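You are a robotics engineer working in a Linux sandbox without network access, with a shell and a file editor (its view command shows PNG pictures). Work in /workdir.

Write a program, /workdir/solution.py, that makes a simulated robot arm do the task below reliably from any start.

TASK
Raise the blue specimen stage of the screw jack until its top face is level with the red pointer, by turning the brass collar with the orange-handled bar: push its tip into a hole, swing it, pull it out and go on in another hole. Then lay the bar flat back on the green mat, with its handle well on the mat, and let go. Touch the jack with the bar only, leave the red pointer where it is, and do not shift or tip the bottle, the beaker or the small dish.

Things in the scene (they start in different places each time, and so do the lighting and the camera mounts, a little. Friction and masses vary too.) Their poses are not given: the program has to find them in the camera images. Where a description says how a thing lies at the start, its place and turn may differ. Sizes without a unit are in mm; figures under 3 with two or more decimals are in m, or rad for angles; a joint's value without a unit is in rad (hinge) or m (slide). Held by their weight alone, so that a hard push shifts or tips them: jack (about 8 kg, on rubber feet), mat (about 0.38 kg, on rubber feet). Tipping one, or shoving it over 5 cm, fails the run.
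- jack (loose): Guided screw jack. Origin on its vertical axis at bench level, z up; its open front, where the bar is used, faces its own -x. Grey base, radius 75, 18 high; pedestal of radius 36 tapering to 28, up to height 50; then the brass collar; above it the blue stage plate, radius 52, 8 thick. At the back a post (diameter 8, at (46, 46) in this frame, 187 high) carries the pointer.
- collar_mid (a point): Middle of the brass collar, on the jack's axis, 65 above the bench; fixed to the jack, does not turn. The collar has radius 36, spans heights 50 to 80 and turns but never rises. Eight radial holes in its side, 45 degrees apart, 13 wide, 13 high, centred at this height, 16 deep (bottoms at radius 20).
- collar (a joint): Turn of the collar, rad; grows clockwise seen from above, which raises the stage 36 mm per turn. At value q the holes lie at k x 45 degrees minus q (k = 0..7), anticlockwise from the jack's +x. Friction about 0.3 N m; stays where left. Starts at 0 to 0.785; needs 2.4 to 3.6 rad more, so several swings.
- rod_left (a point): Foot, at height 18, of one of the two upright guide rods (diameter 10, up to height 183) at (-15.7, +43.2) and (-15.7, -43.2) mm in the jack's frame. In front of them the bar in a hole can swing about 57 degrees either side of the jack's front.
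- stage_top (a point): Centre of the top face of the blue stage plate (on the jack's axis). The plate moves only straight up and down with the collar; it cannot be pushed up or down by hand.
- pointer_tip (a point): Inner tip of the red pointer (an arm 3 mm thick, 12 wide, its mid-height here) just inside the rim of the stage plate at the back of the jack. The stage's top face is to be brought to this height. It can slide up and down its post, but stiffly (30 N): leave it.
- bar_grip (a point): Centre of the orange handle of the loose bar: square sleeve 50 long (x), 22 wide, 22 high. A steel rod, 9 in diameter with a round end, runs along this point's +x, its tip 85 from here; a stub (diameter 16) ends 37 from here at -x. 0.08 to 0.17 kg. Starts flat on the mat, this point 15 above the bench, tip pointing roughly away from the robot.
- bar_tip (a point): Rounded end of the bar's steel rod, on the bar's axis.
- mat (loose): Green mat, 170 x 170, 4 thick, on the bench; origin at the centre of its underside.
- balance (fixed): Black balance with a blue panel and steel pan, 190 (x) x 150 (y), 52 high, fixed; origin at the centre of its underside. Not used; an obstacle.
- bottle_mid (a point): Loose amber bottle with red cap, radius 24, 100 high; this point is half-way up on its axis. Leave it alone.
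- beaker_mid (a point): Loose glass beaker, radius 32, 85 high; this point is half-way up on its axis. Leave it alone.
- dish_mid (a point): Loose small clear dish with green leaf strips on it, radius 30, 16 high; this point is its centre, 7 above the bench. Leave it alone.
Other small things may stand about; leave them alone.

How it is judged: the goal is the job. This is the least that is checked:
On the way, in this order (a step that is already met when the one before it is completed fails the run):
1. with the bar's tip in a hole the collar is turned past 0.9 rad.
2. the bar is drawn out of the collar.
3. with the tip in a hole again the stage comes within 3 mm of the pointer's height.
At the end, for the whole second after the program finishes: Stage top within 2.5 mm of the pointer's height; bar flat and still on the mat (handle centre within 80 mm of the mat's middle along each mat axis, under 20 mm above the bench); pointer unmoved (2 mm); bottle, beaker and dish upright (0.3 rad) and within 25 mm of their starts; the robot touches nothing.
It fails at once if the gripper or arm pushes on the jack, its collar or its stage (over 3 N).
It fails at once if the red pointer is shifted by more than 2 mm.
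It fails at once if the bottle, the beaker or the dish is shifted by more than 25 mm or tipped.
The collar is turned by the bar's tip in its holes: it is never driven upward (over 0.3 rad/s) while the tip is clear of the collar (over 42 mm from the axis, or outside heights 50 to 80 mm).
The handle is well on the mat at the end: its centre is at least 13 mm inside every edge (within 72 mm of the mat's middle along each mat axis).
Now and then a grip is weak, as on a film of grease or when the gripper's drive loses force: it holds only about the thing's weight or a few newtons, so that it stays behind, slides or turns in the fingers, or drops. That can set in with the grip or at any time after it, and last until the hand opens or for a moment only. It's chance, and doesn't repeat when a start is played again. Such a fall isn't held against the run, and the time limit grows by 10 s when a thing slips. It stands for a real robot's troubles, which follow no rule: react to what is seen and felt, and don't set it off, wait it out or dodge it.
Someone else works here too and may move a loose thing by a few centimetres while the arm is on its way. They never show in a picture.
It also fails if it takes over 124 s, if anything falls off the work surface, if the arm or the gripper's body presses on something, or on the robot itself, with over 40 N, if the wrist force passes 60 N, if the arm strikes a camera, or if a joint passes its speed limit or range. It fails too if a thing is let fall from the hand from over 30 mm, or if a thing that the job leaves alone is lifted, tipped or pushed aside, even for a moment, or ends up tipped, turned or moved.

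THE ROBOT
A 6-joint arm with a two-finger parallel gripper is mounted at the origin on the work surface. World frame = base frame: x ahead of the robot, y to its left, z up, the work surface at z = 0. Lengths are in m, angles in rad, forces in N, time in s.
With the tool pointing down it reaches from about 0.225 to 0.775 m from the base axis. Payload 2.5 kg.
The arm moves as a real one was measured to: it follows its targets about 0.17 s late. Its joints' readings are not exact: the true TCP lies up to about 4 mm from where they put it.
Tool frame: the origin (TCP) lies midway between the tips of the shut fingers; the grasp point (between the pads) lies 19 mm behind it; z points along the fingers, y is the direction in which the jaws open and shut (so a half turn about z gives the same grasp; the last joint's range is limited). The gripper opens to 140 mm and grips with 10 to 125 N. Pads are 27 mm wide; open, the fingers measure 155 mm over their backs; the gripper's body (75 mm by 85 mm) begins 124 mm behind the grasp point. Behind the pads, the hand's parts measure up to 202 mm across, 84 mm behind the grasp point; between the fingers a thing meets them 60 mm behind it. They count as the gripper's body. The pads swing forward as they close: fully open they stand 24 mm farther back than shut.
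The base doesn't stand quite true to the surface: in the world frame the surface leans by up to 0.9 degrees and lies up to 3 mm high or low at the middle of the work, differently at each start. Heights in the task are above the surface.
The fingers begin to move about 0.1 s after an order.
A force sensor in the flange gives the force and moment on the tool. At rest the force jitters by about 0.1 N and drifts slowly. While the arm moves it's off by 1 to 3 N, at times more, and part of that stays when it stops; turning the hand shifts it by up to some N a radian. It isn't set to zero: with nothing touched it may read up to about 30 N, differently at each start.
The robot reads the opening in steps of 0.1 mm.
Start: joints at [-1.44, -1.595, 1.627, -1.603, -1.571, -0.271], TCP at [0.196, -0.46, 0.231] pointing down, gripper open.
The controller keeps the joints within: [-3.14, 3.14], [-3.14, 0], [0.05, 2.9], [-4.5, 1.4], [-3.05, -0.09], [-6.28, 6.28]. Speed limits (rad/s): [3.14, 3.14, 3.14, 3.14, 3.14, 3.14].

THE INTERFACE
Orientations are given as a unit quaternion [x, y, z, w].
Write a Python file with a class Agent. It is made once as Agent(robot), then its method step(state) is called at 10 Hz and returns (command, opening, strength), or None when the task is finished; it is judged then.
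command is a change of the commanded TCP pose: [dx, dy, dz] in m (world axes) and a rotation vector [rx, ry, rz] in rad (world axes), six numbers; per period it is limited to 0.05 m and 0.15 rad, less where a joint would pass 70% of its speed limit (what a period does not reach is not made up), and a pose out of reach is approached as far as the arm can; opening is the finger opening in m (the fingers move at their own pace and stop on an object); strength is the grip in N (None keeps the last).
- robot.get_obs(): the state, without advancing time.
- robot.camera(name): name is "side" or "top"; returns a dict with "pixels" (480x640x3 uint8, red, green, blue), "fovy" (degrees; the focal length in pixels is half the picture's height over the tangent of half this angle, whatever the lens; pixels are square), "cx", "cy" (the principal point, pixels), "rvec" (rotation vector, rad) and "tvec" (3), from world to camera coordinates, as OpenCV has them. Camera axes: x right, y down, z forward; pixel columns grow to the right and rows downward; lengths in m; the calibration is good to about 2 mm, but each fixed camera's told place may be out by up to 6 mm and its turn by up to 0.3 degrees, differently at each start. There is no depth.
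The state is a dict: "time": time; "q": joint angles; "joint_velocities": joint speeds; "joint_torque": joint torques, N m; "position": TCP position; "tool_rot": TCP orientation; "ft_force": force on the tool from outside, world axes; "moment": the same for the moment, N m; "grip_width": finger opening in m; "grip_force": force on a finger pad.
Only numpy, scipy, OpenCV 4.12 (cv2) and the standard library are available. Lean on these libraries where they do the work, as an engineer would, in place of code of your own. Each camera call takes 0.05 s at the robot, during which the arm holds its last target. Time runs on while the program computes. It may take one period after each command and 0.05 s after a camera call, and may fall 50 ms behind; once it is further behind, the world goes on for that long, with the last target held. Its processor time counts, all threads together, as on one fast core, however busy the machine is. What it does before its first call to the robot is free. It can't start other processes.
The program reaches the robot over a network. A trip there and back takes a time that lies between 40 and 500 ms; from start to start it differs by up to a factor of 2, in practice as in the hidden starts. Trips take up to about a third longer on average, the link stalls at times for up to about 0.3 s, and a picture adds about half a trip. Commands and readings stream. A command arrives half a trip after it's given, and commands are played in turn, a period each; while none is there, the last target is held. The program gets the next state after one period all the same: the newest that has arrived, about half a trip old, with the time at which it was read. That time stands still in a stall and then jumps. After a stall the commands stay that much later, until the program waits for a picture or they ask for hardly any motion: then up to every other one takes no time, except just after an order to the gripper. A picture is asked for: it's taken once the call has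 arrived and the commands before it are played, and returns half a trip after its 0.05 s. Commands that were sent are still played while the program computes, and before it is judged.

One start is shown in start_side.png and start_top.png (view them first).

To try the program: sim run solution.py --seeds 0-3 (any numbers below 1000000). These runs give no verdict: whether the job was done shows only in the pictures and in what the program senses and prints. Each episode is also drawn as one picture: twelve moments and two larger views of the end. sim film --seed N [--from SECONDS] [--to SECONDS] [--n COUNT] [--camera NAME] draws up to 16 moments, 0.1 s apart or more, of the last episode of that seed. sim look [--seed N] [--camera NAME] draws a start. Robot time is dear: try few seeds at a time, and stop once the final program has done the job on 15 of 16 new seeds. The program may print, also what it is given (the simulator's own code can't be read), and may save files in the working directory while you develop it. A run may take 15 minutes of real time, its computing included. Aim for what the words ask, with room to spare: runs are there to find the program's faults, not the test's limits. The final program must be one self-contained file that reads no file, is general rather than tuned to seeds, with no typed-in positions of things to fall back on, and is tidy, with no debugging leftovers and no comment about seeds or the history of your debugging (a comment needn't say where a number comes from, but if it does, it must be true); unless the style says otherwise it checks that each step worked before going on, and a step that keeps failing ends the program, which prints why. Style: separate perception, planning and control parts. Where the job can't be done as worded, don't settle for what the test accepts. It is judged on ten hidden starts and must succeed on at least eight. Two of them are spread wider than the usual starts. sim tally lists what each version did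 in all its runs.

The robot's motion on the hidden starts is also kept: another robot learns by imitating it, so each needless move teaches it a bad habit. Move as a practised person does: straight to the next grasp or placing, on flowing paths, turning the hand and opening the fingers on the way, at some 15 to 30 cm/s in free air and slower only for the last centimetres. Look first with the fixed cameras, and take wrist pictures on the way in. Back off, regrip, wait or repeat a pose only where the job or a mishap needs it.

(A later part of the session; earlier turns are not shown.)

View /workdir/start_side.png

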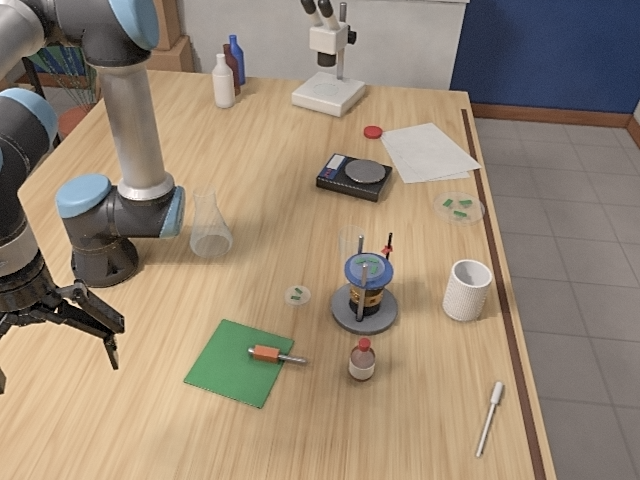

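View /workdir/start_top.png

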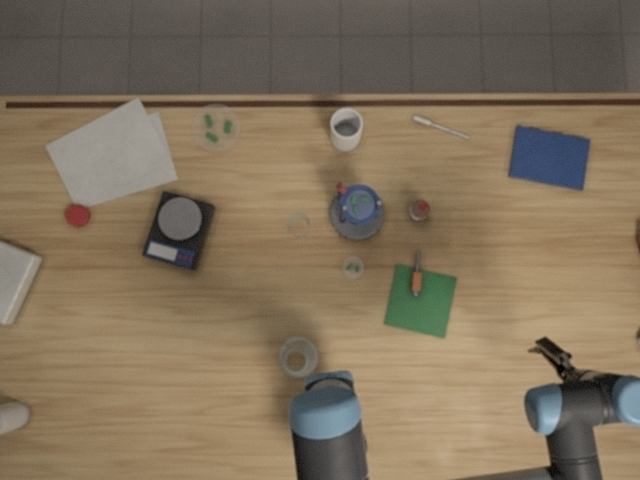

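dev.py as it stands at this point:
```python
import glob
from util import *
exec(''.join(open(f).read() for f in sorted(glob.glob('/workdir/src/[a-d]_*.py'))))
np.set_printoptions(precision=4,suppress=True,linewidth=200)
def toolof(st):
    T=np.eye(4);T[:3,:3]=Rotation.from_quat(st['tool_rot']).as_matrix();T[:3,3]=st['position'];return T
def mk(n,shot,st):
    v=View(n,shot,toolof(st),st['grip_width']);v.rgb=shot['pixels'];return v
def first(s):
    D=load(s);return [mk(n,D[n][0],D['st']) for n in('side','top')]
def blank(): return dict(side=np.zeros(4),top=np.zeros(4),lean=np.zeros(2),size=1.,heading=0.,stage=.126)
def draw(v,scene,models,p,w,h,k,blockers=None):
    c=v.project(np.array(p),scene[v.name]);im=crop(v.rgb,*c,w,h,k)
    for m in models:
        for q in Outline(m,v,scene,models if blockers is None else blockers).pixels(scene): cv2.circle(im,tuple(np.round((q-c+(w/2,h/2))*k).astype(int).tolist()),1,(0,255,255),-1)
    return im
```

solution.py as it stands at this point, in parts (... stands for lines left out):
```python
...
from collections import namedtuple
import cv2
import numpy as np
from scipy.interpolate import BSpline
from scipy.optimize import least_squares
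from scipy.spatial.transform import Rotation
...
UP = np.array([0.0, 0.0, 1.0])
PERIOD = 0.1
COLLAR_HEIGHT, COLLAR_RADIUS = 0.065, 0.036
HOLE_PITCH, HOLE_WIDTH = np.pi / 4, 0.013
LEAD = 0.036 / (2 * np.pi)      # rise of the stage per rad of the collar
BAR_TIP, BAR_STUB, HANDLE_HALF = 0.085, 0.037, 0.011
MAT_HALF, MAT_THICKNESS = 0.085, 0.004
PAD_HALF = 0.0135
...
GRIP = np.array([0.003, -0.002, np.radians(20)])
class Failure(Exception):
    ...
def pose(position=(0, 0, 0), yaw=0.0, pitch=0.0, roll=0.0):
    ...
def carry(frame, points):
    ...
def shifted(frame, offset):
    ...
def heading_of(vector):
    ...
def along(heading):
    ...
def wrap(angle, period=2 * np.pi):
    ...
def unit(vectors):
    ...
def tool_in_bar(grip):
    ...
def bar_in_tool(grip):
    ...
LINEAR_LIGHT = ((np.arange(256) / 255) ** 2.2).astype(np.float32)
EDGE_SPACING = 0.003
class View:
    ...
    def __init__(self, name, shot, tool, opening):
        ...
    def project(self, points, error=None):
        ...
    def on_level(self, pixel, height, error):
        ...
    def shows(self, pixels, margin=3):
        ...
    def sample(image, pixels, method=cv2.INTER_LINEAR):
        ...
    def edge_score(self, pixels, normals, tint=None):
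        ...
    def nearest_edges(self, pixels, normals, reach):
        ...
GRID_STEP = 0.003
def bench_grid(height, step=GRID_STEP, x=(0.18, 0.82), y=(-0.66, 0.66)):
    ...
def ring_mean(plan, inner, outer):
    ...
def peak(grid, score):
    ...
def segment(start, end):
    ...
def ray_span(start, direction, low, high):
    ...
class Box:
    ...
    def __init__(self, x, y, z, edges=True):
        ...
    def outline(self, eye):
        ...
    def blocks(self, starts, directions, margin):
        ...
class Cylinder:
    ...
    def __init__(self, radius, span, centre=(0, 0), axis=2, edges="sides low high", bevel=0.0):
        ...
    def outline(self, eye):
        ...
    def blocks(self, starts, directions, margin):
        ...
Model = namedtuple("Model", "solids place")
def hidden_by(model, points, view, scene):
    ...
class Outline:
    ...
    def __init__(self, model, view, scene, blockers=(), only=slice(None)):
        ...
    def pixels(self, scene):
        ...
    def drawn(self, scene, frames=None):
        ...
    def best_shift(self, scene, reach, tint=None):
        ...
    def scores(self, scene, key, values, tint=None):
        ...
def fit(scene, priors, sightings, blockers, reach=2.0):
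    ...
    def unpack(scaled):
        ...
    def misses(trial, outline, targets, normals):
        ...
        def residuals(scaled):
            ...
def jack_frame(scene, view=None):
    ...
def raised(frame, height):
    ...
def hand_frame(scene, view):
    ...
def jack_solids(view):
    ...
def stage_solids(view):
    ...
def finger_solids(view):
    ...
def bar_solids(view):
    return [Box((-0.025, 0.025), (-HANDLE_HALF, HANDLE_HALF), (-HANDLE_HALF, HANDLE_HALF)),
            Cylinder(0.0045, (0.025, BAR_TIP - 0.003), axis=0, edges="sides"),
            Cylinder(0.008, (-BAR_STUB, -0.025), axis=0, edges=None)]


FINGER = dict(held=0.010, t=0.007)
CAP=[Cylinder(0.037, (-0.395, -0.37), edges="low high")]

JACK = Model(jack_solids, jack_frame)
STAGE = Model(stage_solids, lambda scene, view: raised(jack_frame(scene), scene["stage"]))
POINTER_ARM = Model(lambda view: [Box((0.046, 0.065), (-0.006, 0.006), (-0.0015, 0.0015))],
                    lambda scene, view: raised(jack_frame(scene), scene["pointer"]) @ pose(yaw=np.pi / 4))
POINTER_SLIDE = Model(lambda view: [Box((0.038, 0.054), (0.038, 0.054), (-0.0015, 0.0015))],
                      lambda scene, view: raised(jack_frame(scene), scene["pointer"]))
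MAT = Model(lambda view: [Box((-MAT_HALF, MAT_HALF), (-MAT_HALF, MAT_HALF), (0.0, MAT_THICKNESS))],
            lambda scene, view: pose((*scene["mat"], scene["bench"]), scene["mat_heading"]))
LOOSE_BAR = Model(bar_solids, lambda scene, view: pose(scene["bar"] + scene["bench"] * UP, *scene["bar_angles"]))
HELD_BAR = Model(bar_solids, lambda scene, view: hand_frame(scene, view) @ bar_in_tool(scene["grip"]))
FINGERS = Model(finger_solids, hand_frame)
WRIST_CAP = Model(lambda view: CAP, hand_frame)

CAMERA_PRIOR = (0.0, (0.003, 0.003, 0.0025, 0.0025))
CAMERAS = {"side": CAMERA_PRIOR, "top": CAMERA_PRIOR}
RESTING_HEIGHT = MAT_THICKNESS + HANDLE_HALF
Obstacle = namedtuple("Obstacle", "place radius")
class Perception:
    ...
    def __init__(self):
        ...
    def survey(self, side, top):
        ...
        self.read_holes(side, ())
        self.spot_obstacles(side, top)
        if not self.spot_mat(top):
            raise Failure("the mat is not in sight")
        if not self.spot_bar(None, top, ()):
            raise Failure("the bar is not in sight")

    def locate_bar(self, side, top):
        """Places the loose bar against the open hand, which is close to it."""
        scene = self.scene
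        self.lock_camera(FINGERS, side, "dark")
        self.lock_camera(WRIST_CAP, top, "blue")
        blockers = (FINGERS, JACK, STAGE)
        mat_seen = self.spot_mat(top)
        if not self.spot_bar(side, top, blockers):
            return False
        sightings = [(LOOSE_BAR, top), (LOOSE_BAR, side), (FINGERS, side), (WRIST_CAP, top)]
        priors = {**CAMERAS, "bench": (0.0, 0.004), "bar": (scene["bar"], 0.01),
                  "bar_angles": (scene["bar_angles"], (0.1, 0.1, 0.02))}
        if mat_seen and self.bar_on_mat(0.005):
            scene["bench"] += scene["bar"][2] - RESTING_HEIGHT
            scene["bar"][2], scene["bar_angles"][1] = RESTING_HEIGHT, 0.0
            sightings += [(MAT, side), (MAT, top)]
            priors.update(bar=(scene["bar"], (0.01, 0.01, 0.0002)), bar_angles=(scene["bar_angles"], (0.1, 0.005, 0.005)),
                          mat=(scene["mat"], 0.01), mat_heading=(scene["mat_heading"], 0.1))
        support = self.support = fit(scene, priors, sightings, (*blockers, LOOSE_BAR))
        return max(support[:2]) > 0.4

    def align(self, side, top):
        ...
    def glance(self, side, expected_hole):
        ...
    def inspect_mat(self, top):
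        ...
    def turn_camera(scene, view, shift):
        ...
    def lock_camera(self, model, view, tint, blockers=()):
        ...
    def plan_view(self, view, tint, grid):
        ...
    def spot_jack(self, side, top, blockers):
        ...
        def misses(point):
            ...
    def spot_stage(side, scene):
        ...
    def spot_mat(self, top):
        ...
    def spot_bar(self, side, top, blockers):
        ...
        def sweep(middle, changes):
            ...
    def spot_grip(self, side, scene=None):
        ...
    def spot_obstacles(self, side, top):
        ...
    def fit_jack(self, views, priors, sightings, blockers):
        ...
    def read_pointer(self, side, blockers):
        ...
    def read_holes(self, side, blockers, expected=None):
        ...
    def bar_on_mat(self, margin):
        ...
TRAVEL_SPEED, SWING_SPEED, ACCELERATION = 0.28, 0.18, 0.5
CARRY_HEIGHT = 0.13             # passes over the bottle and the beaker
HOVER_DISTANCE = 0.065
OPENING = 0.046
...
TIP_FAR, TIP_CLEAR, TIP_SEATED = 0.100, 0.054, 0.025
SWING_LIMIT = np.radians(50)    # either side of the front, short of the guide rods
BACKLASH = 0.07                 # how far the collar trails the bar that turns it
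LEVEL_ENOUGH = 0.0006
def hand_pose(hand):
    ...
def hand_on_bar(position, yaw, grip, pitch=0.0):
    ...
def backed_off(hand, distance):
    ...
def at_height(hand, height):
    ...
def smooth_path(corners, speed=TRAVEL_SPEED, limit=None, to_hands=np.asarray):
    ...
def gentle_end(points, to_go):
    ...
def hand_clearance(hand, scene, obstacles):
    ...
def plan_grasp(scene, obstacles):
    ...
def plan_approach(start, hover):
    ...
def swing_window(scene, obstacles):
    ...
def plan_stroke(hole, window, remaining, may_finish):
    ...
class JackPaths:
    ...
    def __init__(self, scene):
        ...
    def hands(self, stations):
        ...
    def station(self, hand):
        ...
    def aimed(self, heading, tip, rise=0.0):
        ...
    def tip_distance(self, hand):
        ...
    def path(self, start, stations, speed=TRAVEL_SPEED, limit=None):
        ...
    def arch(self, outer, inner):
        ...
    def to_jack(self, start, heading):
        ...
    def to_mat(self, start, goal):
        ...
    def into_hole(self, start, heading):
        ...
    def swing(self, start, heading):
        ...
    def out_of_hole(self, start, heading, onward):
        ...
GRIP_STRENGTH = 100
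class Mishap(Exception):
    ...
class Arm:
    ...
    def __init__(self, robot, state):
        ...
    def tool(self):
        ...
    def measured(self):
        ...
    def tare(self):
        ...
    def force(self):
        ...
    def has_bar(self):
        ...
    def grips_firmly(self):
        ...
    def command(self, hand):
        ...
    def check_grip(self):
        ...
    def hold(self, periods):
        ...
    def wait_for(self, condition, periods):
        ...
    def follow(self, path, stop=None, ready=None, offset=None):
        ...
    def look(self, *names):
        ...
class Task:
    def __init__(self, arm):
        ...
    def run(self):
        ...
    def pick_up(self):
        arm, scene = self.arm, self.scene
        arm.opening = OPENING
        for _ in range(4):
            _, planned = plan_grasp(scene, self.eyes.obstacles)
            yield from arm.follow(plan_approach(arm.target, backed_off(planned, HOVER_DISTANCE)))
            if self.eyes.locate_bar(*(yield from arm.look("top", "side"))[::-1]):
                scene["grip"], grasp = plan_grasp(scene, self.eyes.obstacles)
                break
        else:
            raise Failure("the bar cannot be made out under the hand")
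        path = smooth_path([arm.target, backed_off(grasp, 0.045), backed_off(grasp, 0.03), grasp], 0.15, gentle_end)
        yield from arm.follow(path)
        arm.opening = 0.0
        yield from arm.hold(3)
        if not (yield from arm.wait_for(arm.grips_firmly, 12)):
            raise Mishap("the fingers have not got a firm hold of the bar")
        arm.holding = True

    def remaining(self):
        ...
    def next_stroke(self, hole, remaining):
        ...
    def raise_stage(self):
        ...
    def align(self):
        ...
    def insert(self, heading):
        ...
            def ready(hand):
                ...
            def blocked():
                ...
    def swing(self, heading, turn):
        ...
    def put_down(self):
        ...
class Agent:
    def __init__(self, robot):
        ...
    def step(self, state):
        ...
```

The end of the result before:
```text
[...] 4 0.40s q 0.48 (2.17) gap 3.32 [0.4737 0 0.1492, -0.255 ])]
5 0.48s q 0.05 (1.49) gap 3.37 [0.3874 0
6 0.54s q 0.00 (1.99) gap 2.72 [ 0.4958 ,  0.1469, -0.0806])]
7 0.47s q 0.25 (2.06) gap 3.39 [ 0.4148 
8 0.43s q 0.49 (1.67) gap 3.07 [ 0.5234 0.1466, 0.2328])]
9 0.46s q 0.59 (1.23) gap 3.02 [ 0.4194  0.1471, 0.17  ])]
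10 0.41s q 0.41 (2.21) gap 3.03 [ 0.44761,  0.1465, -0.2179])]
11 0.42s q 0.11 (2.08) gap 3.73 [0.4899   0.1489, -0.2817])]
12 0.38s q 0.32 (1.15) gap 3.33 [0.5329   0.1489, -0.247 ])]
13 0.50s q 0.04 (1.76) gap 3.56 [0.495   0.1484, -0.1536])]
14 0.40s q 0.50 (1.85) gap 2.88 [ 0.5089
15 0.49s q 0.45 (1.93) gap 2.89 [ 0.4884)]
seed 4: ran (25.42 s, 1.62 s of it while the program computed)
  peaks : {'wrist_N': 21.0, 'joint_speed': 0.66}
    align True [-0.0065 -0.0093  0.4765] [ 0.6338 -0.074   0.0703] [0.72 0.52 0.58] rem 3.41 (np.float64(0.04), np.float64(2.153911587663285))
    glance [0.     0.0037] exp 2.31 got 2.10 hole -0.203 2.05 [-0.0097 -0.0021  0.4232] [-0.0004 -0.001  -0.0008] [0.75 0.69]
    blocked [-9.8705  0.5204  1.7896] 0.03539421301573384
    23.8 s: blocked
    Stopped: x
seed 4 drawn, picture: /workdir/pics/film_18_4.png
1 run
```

```bash
cd /workdir; cat >> dev.py <<'E'
def run(s): return pickle.load(open('/workdir/runs/r%d.pkl'%s,'rb'))
def views(shots,c):
    names=[a for a in c['args'] if isinstance(a,str)]
    d={x[0]:mk(*x) for x in shots[c['n']-len(names):c['n']]}
    return d
def replay(shots,c):
    import copy
    d=views(shots,c);P=Perception();P.__dict__.update(copy.deepcopy(c['before']));P.obstacles={k:Obstacle(*v) for k,v in P.obstacles.items()}
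    r=getattr(P,c['name'])(*[d[a] if isinstance(a,str) else a for a in c['args']]);return P,d,r
E
cat > ov.py <<'E'
from dev import *
import sys
a=[]
for s in map(int,sys.argv[2:]):
  log,shots,calls=run(s)
  for c in calls:
    if c['name'] not in sys.argv[1].split(','): continue
    P,d,r=replay(shots,c);sc=P.scene
    print(s,c['name'],r,'cpu %.2f'%c['cpu'],'grip',sc['grip'],'bench %.4f'%sc['bench'],sc.get('bar'),sc.get('bar_angles'),'side',sc['side'],'top',sc['top'],np.round(getattr(P,'support',0),2))
    if c['name']=='glance': sc=P.trial
    for n,v in d.items():
        if c['name']=='locate_bar': M=(LOOSE_BAR,MAT,FINGERS)+((WRIST_CAP,) if n=='top' else ())
        else: M=(HELD_BAR,FINGERS,JACK,STAGE)
        p=v.tool[:3,3]+(v.tool[:3,0]*.03 if n=='side' or c['name']!='locate_bar' else -v.tool[:3,2]*.16)
        a.append(draw(v,sc,M,p,80,64,8) if n=='side' or c['name']!='locate_bar' else draw(v,sc,M,p,160,128,4))
save('z.png',grid(a,3))
E
python3 ov.py locate_bar,align,glance 4
cat > lg.py <<'E'
from dev import *
import sys
np.set_printoptions(precision=1)
log,shots,calls=run(int(sys.argv[1]));t0,t1=float(sys.argv[2]),float(sys.argv[3]);k=int(sys.argv[4]) if len(sys.argv)>4 else 1
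for l in log[::k]:
    if t0<=l['time']<=t1:
        cs=[c for c in calls if shots[c['n']-1][2]['time']<=l['time']+.3] or calls;sc=cs[-1]['after'];J=JackPaths(sc);e=Rotation.from_quat(l['tool_rot']).as_euler('ZYX');h=np.r_[l['position'],e[0],-e[1]]
        print('%.2f %-30s cmd r%.1f z%.1f a%.1f | r%.1f z%.1f a%.1f'%(l['time'],l['tag'][-30:],J.tip_distance(l['target'])*1e3,l['target'][2]*1e3,np.degrees(l['target'][3]-sc['heading']),J.tip_distance(h)*1e3,h[2]*1e3,np.degrees(h[3]-sc['heading'])),l['F'],'Mz%.2f w%.1f g%.0f'%(l['moment'][2],l['grip_width']*1e3,l['grip_force']))
E
python3 lg.py 4 0 99 2
```

View /workdir/z.png

```text
4 locate_bar True cpu 0.44 grip [ 0.003  -0.002   0.3491] bench 0.0029 [0.4705 0.2675 0.015 ] [0.0034 0.0008 0.0005] side [-0.0001  0.0002 -0.0015  0.0016] top [ 0.0015 -0.0003  0.0008  0.0008] [0.61 0.74 0.98 0.53 0.86 0.56]
4 align True cpu 1.17 grip [-0.0065 -0.0093  0.4765] bench 0.0029 [0.4705 0.2675 0.015 ] [0.0034 0.0008 0.0005] side [-0.0074  0.0028 -0.0069  0.0023] top [0.0032 0.0071 0.0017 0.0061] [0.72 0.52 0.58]
4 glance (np.float64(3.7004739582709026e-05), np.float64(0.003704587384057114)) cpu 0.20 grip [-0.0065 -0.0093  0.4765] bench 0.0029 [0.4705 0.2675 0.015 ] [0.0034 0.0008 0.0005] side [-0.0074  0.0028 -0.0069  0.0023] top [0.0032 0.0071 0.0017 0.0061] [0.75 0.69]
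0.00 look/hold                      cmd r492.7 z231.2 a-52.4 | r492.7 z231.2 a-52.4 [0. 0. 0.] Mz0.07 w140.0 g0
0.05 pick_up/follow                 cmd r489.7 z231.1 a-52.1 | r492.7 z231.2 a-52.4 [0. 0. 0.] Mz0.05 w140.0 g0
1.81 pick_up/follow                 cmd r466.6 z230.8 a-50.5 | r484.1 z231.2 a-52.3 [ 0.3 -0.2 -0.4] Mz0.05 w140.0 g0
2.01 pick_up/follow                 cmd r436.0 z230.0 a-47.1 | r483.9 z231.2 a-52.3 [ 0.3 -0.  -0.1] Mz0.04 w140.0 g0
2.21 pick_up/follow                 cmd r395.2 z228.9 a-42.5 | r478.7 z231.0 a-51.8 [ 0.3 -0.6  0.3] Mz0.05 w92.6 g0
2.39 pick_up/follow                 cmd r355.9 z227.8 a-37.8 | r463.4 z230.7 a-50.1 [ 1.3 -0.1 -0.7] Mz0.06 w47.6 g0
2.62 pick_up/follow                 cmd r319.6 z226.7 a-33.1 | r427.4 z230.1 a-46.2 [ 2.  -0.1  0.1] Mz0.04 w46.0 g0
2.82 pick_up/follow                 cmd r287.4 z225.7 a-28.3 | r387.5 z229.3 a-41.7 [0.8 0.2 0.3] Mz0.04 w46.0 g0
3.02 pick_up/follow                 cmd r260.4 z224.6 a-23.6 | r348.7 z228.2 a-37.0 [ 0.1 -0.6 -0.4] Mz0.02 w46.0 g0
3.22 pick_up/follow                 cmd r239.8 z223.7 a-18.9 | r313.4 z227.0 a-32.3 [0.9 1.5 0.8] Mz0.00 w46.0 g0
3.41 pick_up/follow                 cmd r226.9 z222.7 a-14.2 | r283.8 z225.9 a-27.9 [2.3 0.7 0.4] Mz0.01 w46.0 g0
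3.62 pick_up/follow                 cmd r222.7 z221.8 a-9.4 | r257.7 z224.8 a-23.3 [ 1.1  1.1 -0.5] Mz-0.01 w46.0 g0
3.81 pick_up/follow                 cmd r227.7 z221.0 a-4.7 | r238.6 z223.7 a-18.9 [ 1.6 -1.1  0.1] Mz-0.01 w46.0 g0
3.97 pick_up/follow                 cmd r241.3 z220.3 a0.0 | r227.7 z222.9 a-15.1 [ 2.3 -1.1 -1.1] Mz-0.02 w46.0 g0
4.20 pick_up/follow                 cmd r262.5 z220.0 a4.7 | r221.6 z221.9 a-9.6 [ 3.  -0.6 -0.6] Mz-0.01 w46.0 g0
4.42 pick_up/follow                 cmd r286.3 z209.6 a9.2 | r226.0 z221.1 a-5.2 [ 2.1 -0.9  0.5] Mz-0.07 w46.0 g0
4.62 pick_up/follow                 cmd r302.2 z176.6 a12.6 | r235.6 z220.7 a-1.3 [ 2.3 -0.4 -0.8] Mz-0.03 w46.0 g0
4.81 pick_up/follow                 cmd r305.8 z130.6 a14.2 | r253.4 z220.3 a3.2 [ 2.7 -1.6  1. ] Mz-0.03 w46.0 g0
5.02 pick_up/follow                 cmd r303.1 z94.7 a14.6 | r277.3 z212.9 a7.9 [ 2.4 -0.3  0.6] Mz-0.02 w46.0 g0
5.21 pick_up/follow                 cmd r300.6 z76.4 a14.6 | r295.5 z187.7 a11.5 [ 3.  -0.2  0.2] Mz-0.01 w46.0 g0
5.42 pick_up/look/hold              cmd r300.3 z74.1 a14.6 | r304.0 z142.2 a13.7 [ 1.9 -0.5 -0.1] Mz-0.01 w46.0 g0
5.61 pick_up/follow                 cmd r301.0 z71.9 a14.7 | r303.6 z106.4 a14.4 [0. 0. 0.] Mz-0.04 w46.0 g0
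7.07 pick_up/follow                 cmd r304.9 z55.6 a14.8 | r300.3 z74.1 a14.6 [-0.1 -0.3  0.1] Mz-0.02 w46.0 g0
7.28 pick_up/follow                 cmd r303.3 z40.4 a14.8 | r300.4 z73.9 a14.6 [ 0.  -0.4  0.4] Mz-0.04 w46.0 g0
7.46 pick_up/follow                 cmd r301.8 z30.6 a14.8 | r301.8 z69.2 a14.7 [-0.   0.   0.5] Mz-0.05 w46.0 g0
7.67 pick_up/follow                 cmd r300.9 z24.2 a14.8 | r304.1 z53.5 a14.8 [ 0.4  0.5 -0.1] Mz-0.03 w46.0 g0
7.88 pick_up/follow                 cmd r300.4 z20.0 a14.8 | r303.0 z39.5 a14.8 [ 1.2  0.4 -0.1] Mz-0.02 w46.0 g0
8.03 pick_up/follow                 cmd r300.0 z17.4 a14.8 | r302.0 z31.6 a14.8 [0.4 0.9 0.2] Mz-0.04 w46.0 g0
8.28 pick_up/follow                 cmd r299.8 z15.9 a14.8 | r300.9 z24.1 a14.8 [0.5 0.8 0.2] Mz-0.04 w46.0 g0
8.47 pick_up/hold                   cmd r299.8 z15.9 a14.8 | r300.4 z20.2 a14.8 [-0.4  0.8  0.1] Mz-0.04 w46.0 g0
8.68 pick_up/wait_for               cmd r299.8 z15.9 a14.8 | r300.0 z17.4 a14.8 [ 0.2 -0.5  0. ] Mz-0.04 w46.0 g0
8.88 pick_up/wait_for               cmd r299.8 z15.9 a14.8 | r299.8 z16.1 a14.8 [ 0.2 -0.5  0.2] Mz-0.05 w29.9 g0
9.07 raise_stage/follow             cmd r299.7 z25.4 a14.8 | r299.7 z16.5 a14.8 [-2.5 -1.3  7.5] Mz-0.12 w16.4 g100
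9.28 raise_stage/follow             cmd r299.0 z54.0 a14.8 | r299.7 z16.5 a14.8 [-2.6 -1.1  7.2] Mz-0.12 w16.4 g100
9.47 raise_stage/follow             cmd r294.1 z98.6 a14.9 | r299.8 z16.9 a14.8 [ 0.5 -0.6 -1.5] Mz-0.03 w16.4 g99
9.68 raise_stage/follow             cmd r280.4 z126.7 a15.1 | r299.7 z28.3 a14.8 [ 0.9  0.1 -2.3] Mz-0.03 w16.4 g99
9.86 raise_stage/follow             cmd r257.9 z134.9 a15.4 | r298.7 z54.6 a14.9 [-0.2 -0.4 -1.8] Mz-0.00 w16.4 g99
10.07 raise_stage/follow             cmd r233.7 z128.9 a15.7 | r292.4 z98.4 a14.9 [ 0.3  0.7 -1.3] Mz0.01 w16.4 g99
10.28 raise_stage/follow             cmd r208.1 z120.4 a16.1 | r277.0 z125.8 a15.1 [ 0.   1.4 -1.2] Mz-0.01 w16.4 g99
10.48 raise_stage/follow             cmd r180.8 z110.4 a16.4 | r253.5 z133.6 a15.4 [-0.5  0.5 -1.9] Mz-0.01 w16.4 g99
10.67 raise_stage/follow             cmd r151.4 z99.3 a16.8 | r231.3 z128.9 a15.7 [-0.4 -0.1 -1. ] Mz-0.04 w16.4 g99
10.86 raise_stage/follow             cmd r123.8 z88.5 a17.2 | r207.0 z120.6 a16.1 [ 0.   0.9 -1.7] Mz-0.05 w16.4 g99
11.07 raise_stage/follow             cmd r106.1 z81.4 a17.4 | r177.5 z109.6 a16.5 [-0.5  1.6 -0.8] Mz-0.03 w16.4 g99
11.28 raise_stage/follow             cmd r100.0 z79.0 a17.5 | r148.3 z98.8 a16.8 [-0.7 -0.1 -0.7] Mz-0.07 w16.4 g99
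11.47 raise_stage/align/look/hold    cmd r100.0 z79.0 a17.5 | r123.0 z88.7 a17.1 [ 1.3  0.5 -2.3] Mz-0.08 w16.4 g99
13.39 raise_stage/insert/follow      cmd r98.7 z76.4 a17.4 | r105.5 z78.9 a17.5 [ 0.2  0.3 -0.4] Mz-0.02 w16.4 g99
13.59 raise_stage/insert/follow      cmd r79.4 z69.0 a17.1 | r105.5 z78.9 a17.5 [-0.   0.5  0.1] Mz-0.03 w16.4 g99
13.77 raise_stage/insert/follow      cmd r60.8 z62.7 a16.9 | r104.5 z78.5 a17.4 [-0.7 -0.2 -0.5] Mz-0.04 w16.4 g99
13.98 raise_stage/insert/follow      cmd r48.7 z61.1 a16.9 | r95.6 z75.1 a17.3 [-0.7 -0.1  1. ] Mz-0.05 w16.4 g99
14.16 raise_stage/insert/follow      cmd r41.8 z61.1 a16.9 | r79.7 z69.1 a17.1 [ 0.3  0.1 -0.4] Mz-0.05 w16.4 g99
14.38 raise_stage/insert/follow      cmd r38.4 z61.1 a16.9 | r60.4 z62.6 a16.9 [-0.9 -0.2  0.1] Mz-0.03 w16.4 g99
14.59 raise_stage/insert/follow      cmd r36.7 z61.1 a16.9 | r48.4 z61.0 a16.9 [-0.8 -1.   0.1] Mz-0.05 w16.4 g99
14.77 raise_stage/insert/follow      cmd r35.3 z61.1 a16.9 | r42.4 z60.9 a16.9 [-0.2 -1.  -0.5] Mz-0.05 w16.4 g99
14.95 raise_stage/insert/follow      cmd r34.0 z61.1 a16.9 | r39.0 z60.9 a16.9 [-0.5 -0.9 -0.3] Mz-0.04 w16.4 g99
15.18 raise_stage/insert/follow      cmd r34.0 z61.1 a16.9 | r36.9 z60.8 a16.9 [-0.8 -1.1 -0.9] Mz-0.05 w16.4 g99
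15.37 raise_stage/insert/follow      cmd r32.6 z61.1 a16.9 | r35.7 z60.6 a16.9 [-0.9 -1.1 -1.3] Mz-0.05 w16.4 g99
15.57 raise_stage/insert/follow      cmd r31.1 z61.1 a16.9 | r34.6 z60.5 a16.9 [-1.  -0.7 -2.3] Mz-0.06 w16.4 g99
15.78 raise_stage/insert/follow      cmd r31.1 z61.1 a16.9 | r34.1 z60.5 a16.9 [-0.9 -0.7 -2.1] Mz-0.05 w16.4 g99
15.97 raise_stage/insert/follow      cmd r30.0 z61.1 a16.9 | r33.0 z60.5 a16.9 [-1.4 -0.4 -2.6] Mz-0.06 w16.4 g99
16.16 raise_stage/insert/follow      cmd r26.5 z61.1 a16.9 | r31.9 z60.5 a16.9 [-1.2 -0.4 -2.8] Mz-0.04 w16.4 g99
16.39 raise_stage/swing/follow       cmd r25.0 z61.1 a16.3 | r31.6 z60.5 a16.9 [-1.8 -0.6 -2.7] Mz-0.04 w16.4 g99
16.59 raise_stage/swing/follow       cmd r25.0 z61.1 a11.2 | r30.0 z60.5 a16.9 [-1.1 -0.7 -3.1] Mz-0.04 w16.4 g99
16.74 raise_stage/swing/follow       cmd r25.0 z61.1 a2.2 | r27.6 z60.4 a16.9 [-1.1 -0.2 -3.4] Mz-0.05 w16.4 g99
16.97 raise_stage/swing/follow       cmd r25.0 z61.1 a-7.2 | r25.7 z60.4 a15.8 [-1.5 -1.8 -2.4] Mz-0.20 w16.4 g99
17.19 raise_stage/swing/follow       cmd r25.0 z61.1 a-16.6 | r25.4 z60.2 a9.8 [ -2.8 -11.7  -1.5] Mz-2.39 w16.4 g99
17.34 raise_stage/swing/follow       cmd r25.0 z61.1 a-25.9 | r25.2 z60.0 a3.4 [ -3.3 -11.   -0.9] Mz-2.51 w16.4 g99
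17.58 raise_stage/swing/follow       cmd r25.0 z61.1 a-35.3 | r24.9 z59.9 a-7.7 [  0.5 -11.8  -3.2] Mz-2.75 w16.4 g99
17.78 raise_stage/swing/follow       cmd r25.0 z61.1 a-44.3 | r24.5 z59.9 a-17.1 [  2.  -13.2  -3. ] Mz-2.97 w16.4 g99
17.99 raise_stage/swing/follow       cmd r25.0 z61.1 a-49.4 | r24.3 z59.8 a-26.8 [  1.1 -13.8  -4.1] Mz-3.10 w16.4 g99
18.18 raise_stage/follow             cmd r25.7 z61.1 a-49.4 | r24.2 z59.7 a-35.4 [  1.2 -15.   -3.1] Mz-3.11 w16.4 g99
18.38 raise_stage/follow             cmd r29.5 z61.1 a-47.0 | r24.4 z59.7 a-44.1 [ -0.4 -13.6  -4.1] Mz-2.86 w16.4 g99
18.57 raise_stage/follow             cmd r38.3 z61.1 a-46.0 | r24.8 z59.5 a-48.5 [ -2.3 -19.1  -2.6] Mz-3.94 w16.4 g99
18.79 raise_stage/follow             cmd r50.2 z61.1 a-45.8 | r25.9 z59.6 a-48.7 [  0.9 -16.5  -3.8] Mz-3.36 w16.4 g99
18.98 raise_stage/follow             cmd r53.9 z61.1 a-41.1 | r30.0 z59.9 a-47.0 [ 0.1 -9.8 -2.3] Mz-1.91 w16.4 g99
19.15 raise_stage/follow             cmd r56.3 z61.1 a-31.6 | r37.7 z60.6 a-46.2 [-1.3 -6.   0. ] Mz-1.24 w16.4 g99
19.38 raise_stage/follow             cmd r57.6 z61.1 a-18.3 | r49.3 z60.9 a-45.2 [-2.  -0.8  0.4] Mz-0.02 w16.4 g99
19.58 raise_stage/follow             cmd r58.0 z61.1 a-4.7 | r53.6 z60.8 a-40.1 [-2.2 -0.6 -0.2] Mz-0.01 w16.4 g99
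19.78 raise_stage/follow             cmd r57.9 z61.1 a8.9 | r55.3 z60.6 a-30.4 [-3.5 -0.2 -0.9] Mz-0.03 w16.4 g99
19.97 raise_stage/follow             cmd r57.4 z61.1 a22.5 | r56.3 z60.2 a-18.7 [-1.7 -0.9 -0.1] Mz-0.07 w16.4 g99
20.18 raise_stage/follow             cmd r56.3 z61.1 a34.5 | r57.4 z59.6 a-4.1 [-0.9 -0.5  0.4] Mz-0.07 w16.4 g99
20.38 raise_stage/follow             cmd r54.4 z61.1 a41.7 | r57.3 z59.2 a9.1 [-0.6 -0.7 -0.4] Mz-0.05 w16.4 g99
20.57 raise_stage/follow             cmd r52.0 z61.1 a44.0 | r56.3 z59.5 a22.6 [-0.5 -1.5 -0.1] Mz-0.04 w16.4 g99
20.79 raise_stage/look/hold          cmd r52.0 z61.1 a44.0 | r55.3 z60.5 a34.7 [-0.5 -0.7  0.4] Mz-0.07 w16.4 g99
21.62 raise_stage/insert/follow      cmd r45.6 z61.1 a43.3 | r52.1 z60.9 a44.0 [0.4 0.3 0.3] Mz-0.02 w16.4 g99
21.82 raise_stage/insert/follow      cmd r40.2 z61.1 a43.2 | r52.1 z60.9 a44.0 [0.2 0.2 0.4] Mz-0.01 w16.4 g99
22.02 raise_stage/insert/follow      cmd r37.6 z61.1 a43.2 | r50.1 z60.9 a43.8 [1.5 0.5 0.4] Mz-0.02 w16.4 g99
22.20 raise_stage/insert/follow      cmd r36.1 z61.1 a43.2 | r44.5 z60.9 a43.4 [ 0.5 -0.3 -0. ] Mz-0.02 w16.4 g99
22.41 raise_stage/insert/follow      cmd r34.8 z61.1 a43.2 | r39.9 z60.9 a43.2 [0.8 0.4 0.1] Mz-0.02 w16.4 g99
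22.61 raise_stage/insert/follow      cmd r34.1 z61.1 a43.2 | r37.5 z60.9 a43.2 [ 0.4 -0.5 -0.4] Mz-0.02 w16.4 g99
22.81 raise_stage/insert/follow      cmd r32.7 z61.1 a43.2 | r36.1 z60.8 a43.2 [-2.9  0.2  0.3] Mz0.04 w16.4 g99
23.02 raise_stage/insert/follow      cmd r34.8 z61.1 a43.2 | r35.4 z60.5 a43.2 [-9.9  0.5  1.8] Mz0.22 w16.4 g100
23.20 raise_stage/insert/follow      cmd r42.0 z61.1 a43.2 | r35.1 z60.3 a43.2 [-15.4   0.5   2.7] Mz0.23 w16.4 g100
23.42 raise_stage/insert/hold        cmd r42.0 z61.1 a43.2 | r34.9 z60.1 a43.1 [-20.1   0.8   3.2] Mz0.20 w16.4 g100
23.60 raise_stage/insert/hold        cmd r42.0 z61.1 a43.2 | r37.0 z60.8 a43.2 [ 0.7 -0.5 -0.4] Mz-0.01 w16.4 g99
23.82                                cmd r42.0 z61.1 a43.2 | r41.5 z60.9 a43.2 [ 0.4 -0.5  0.4] Mz-0.02 w16.4 g99
```

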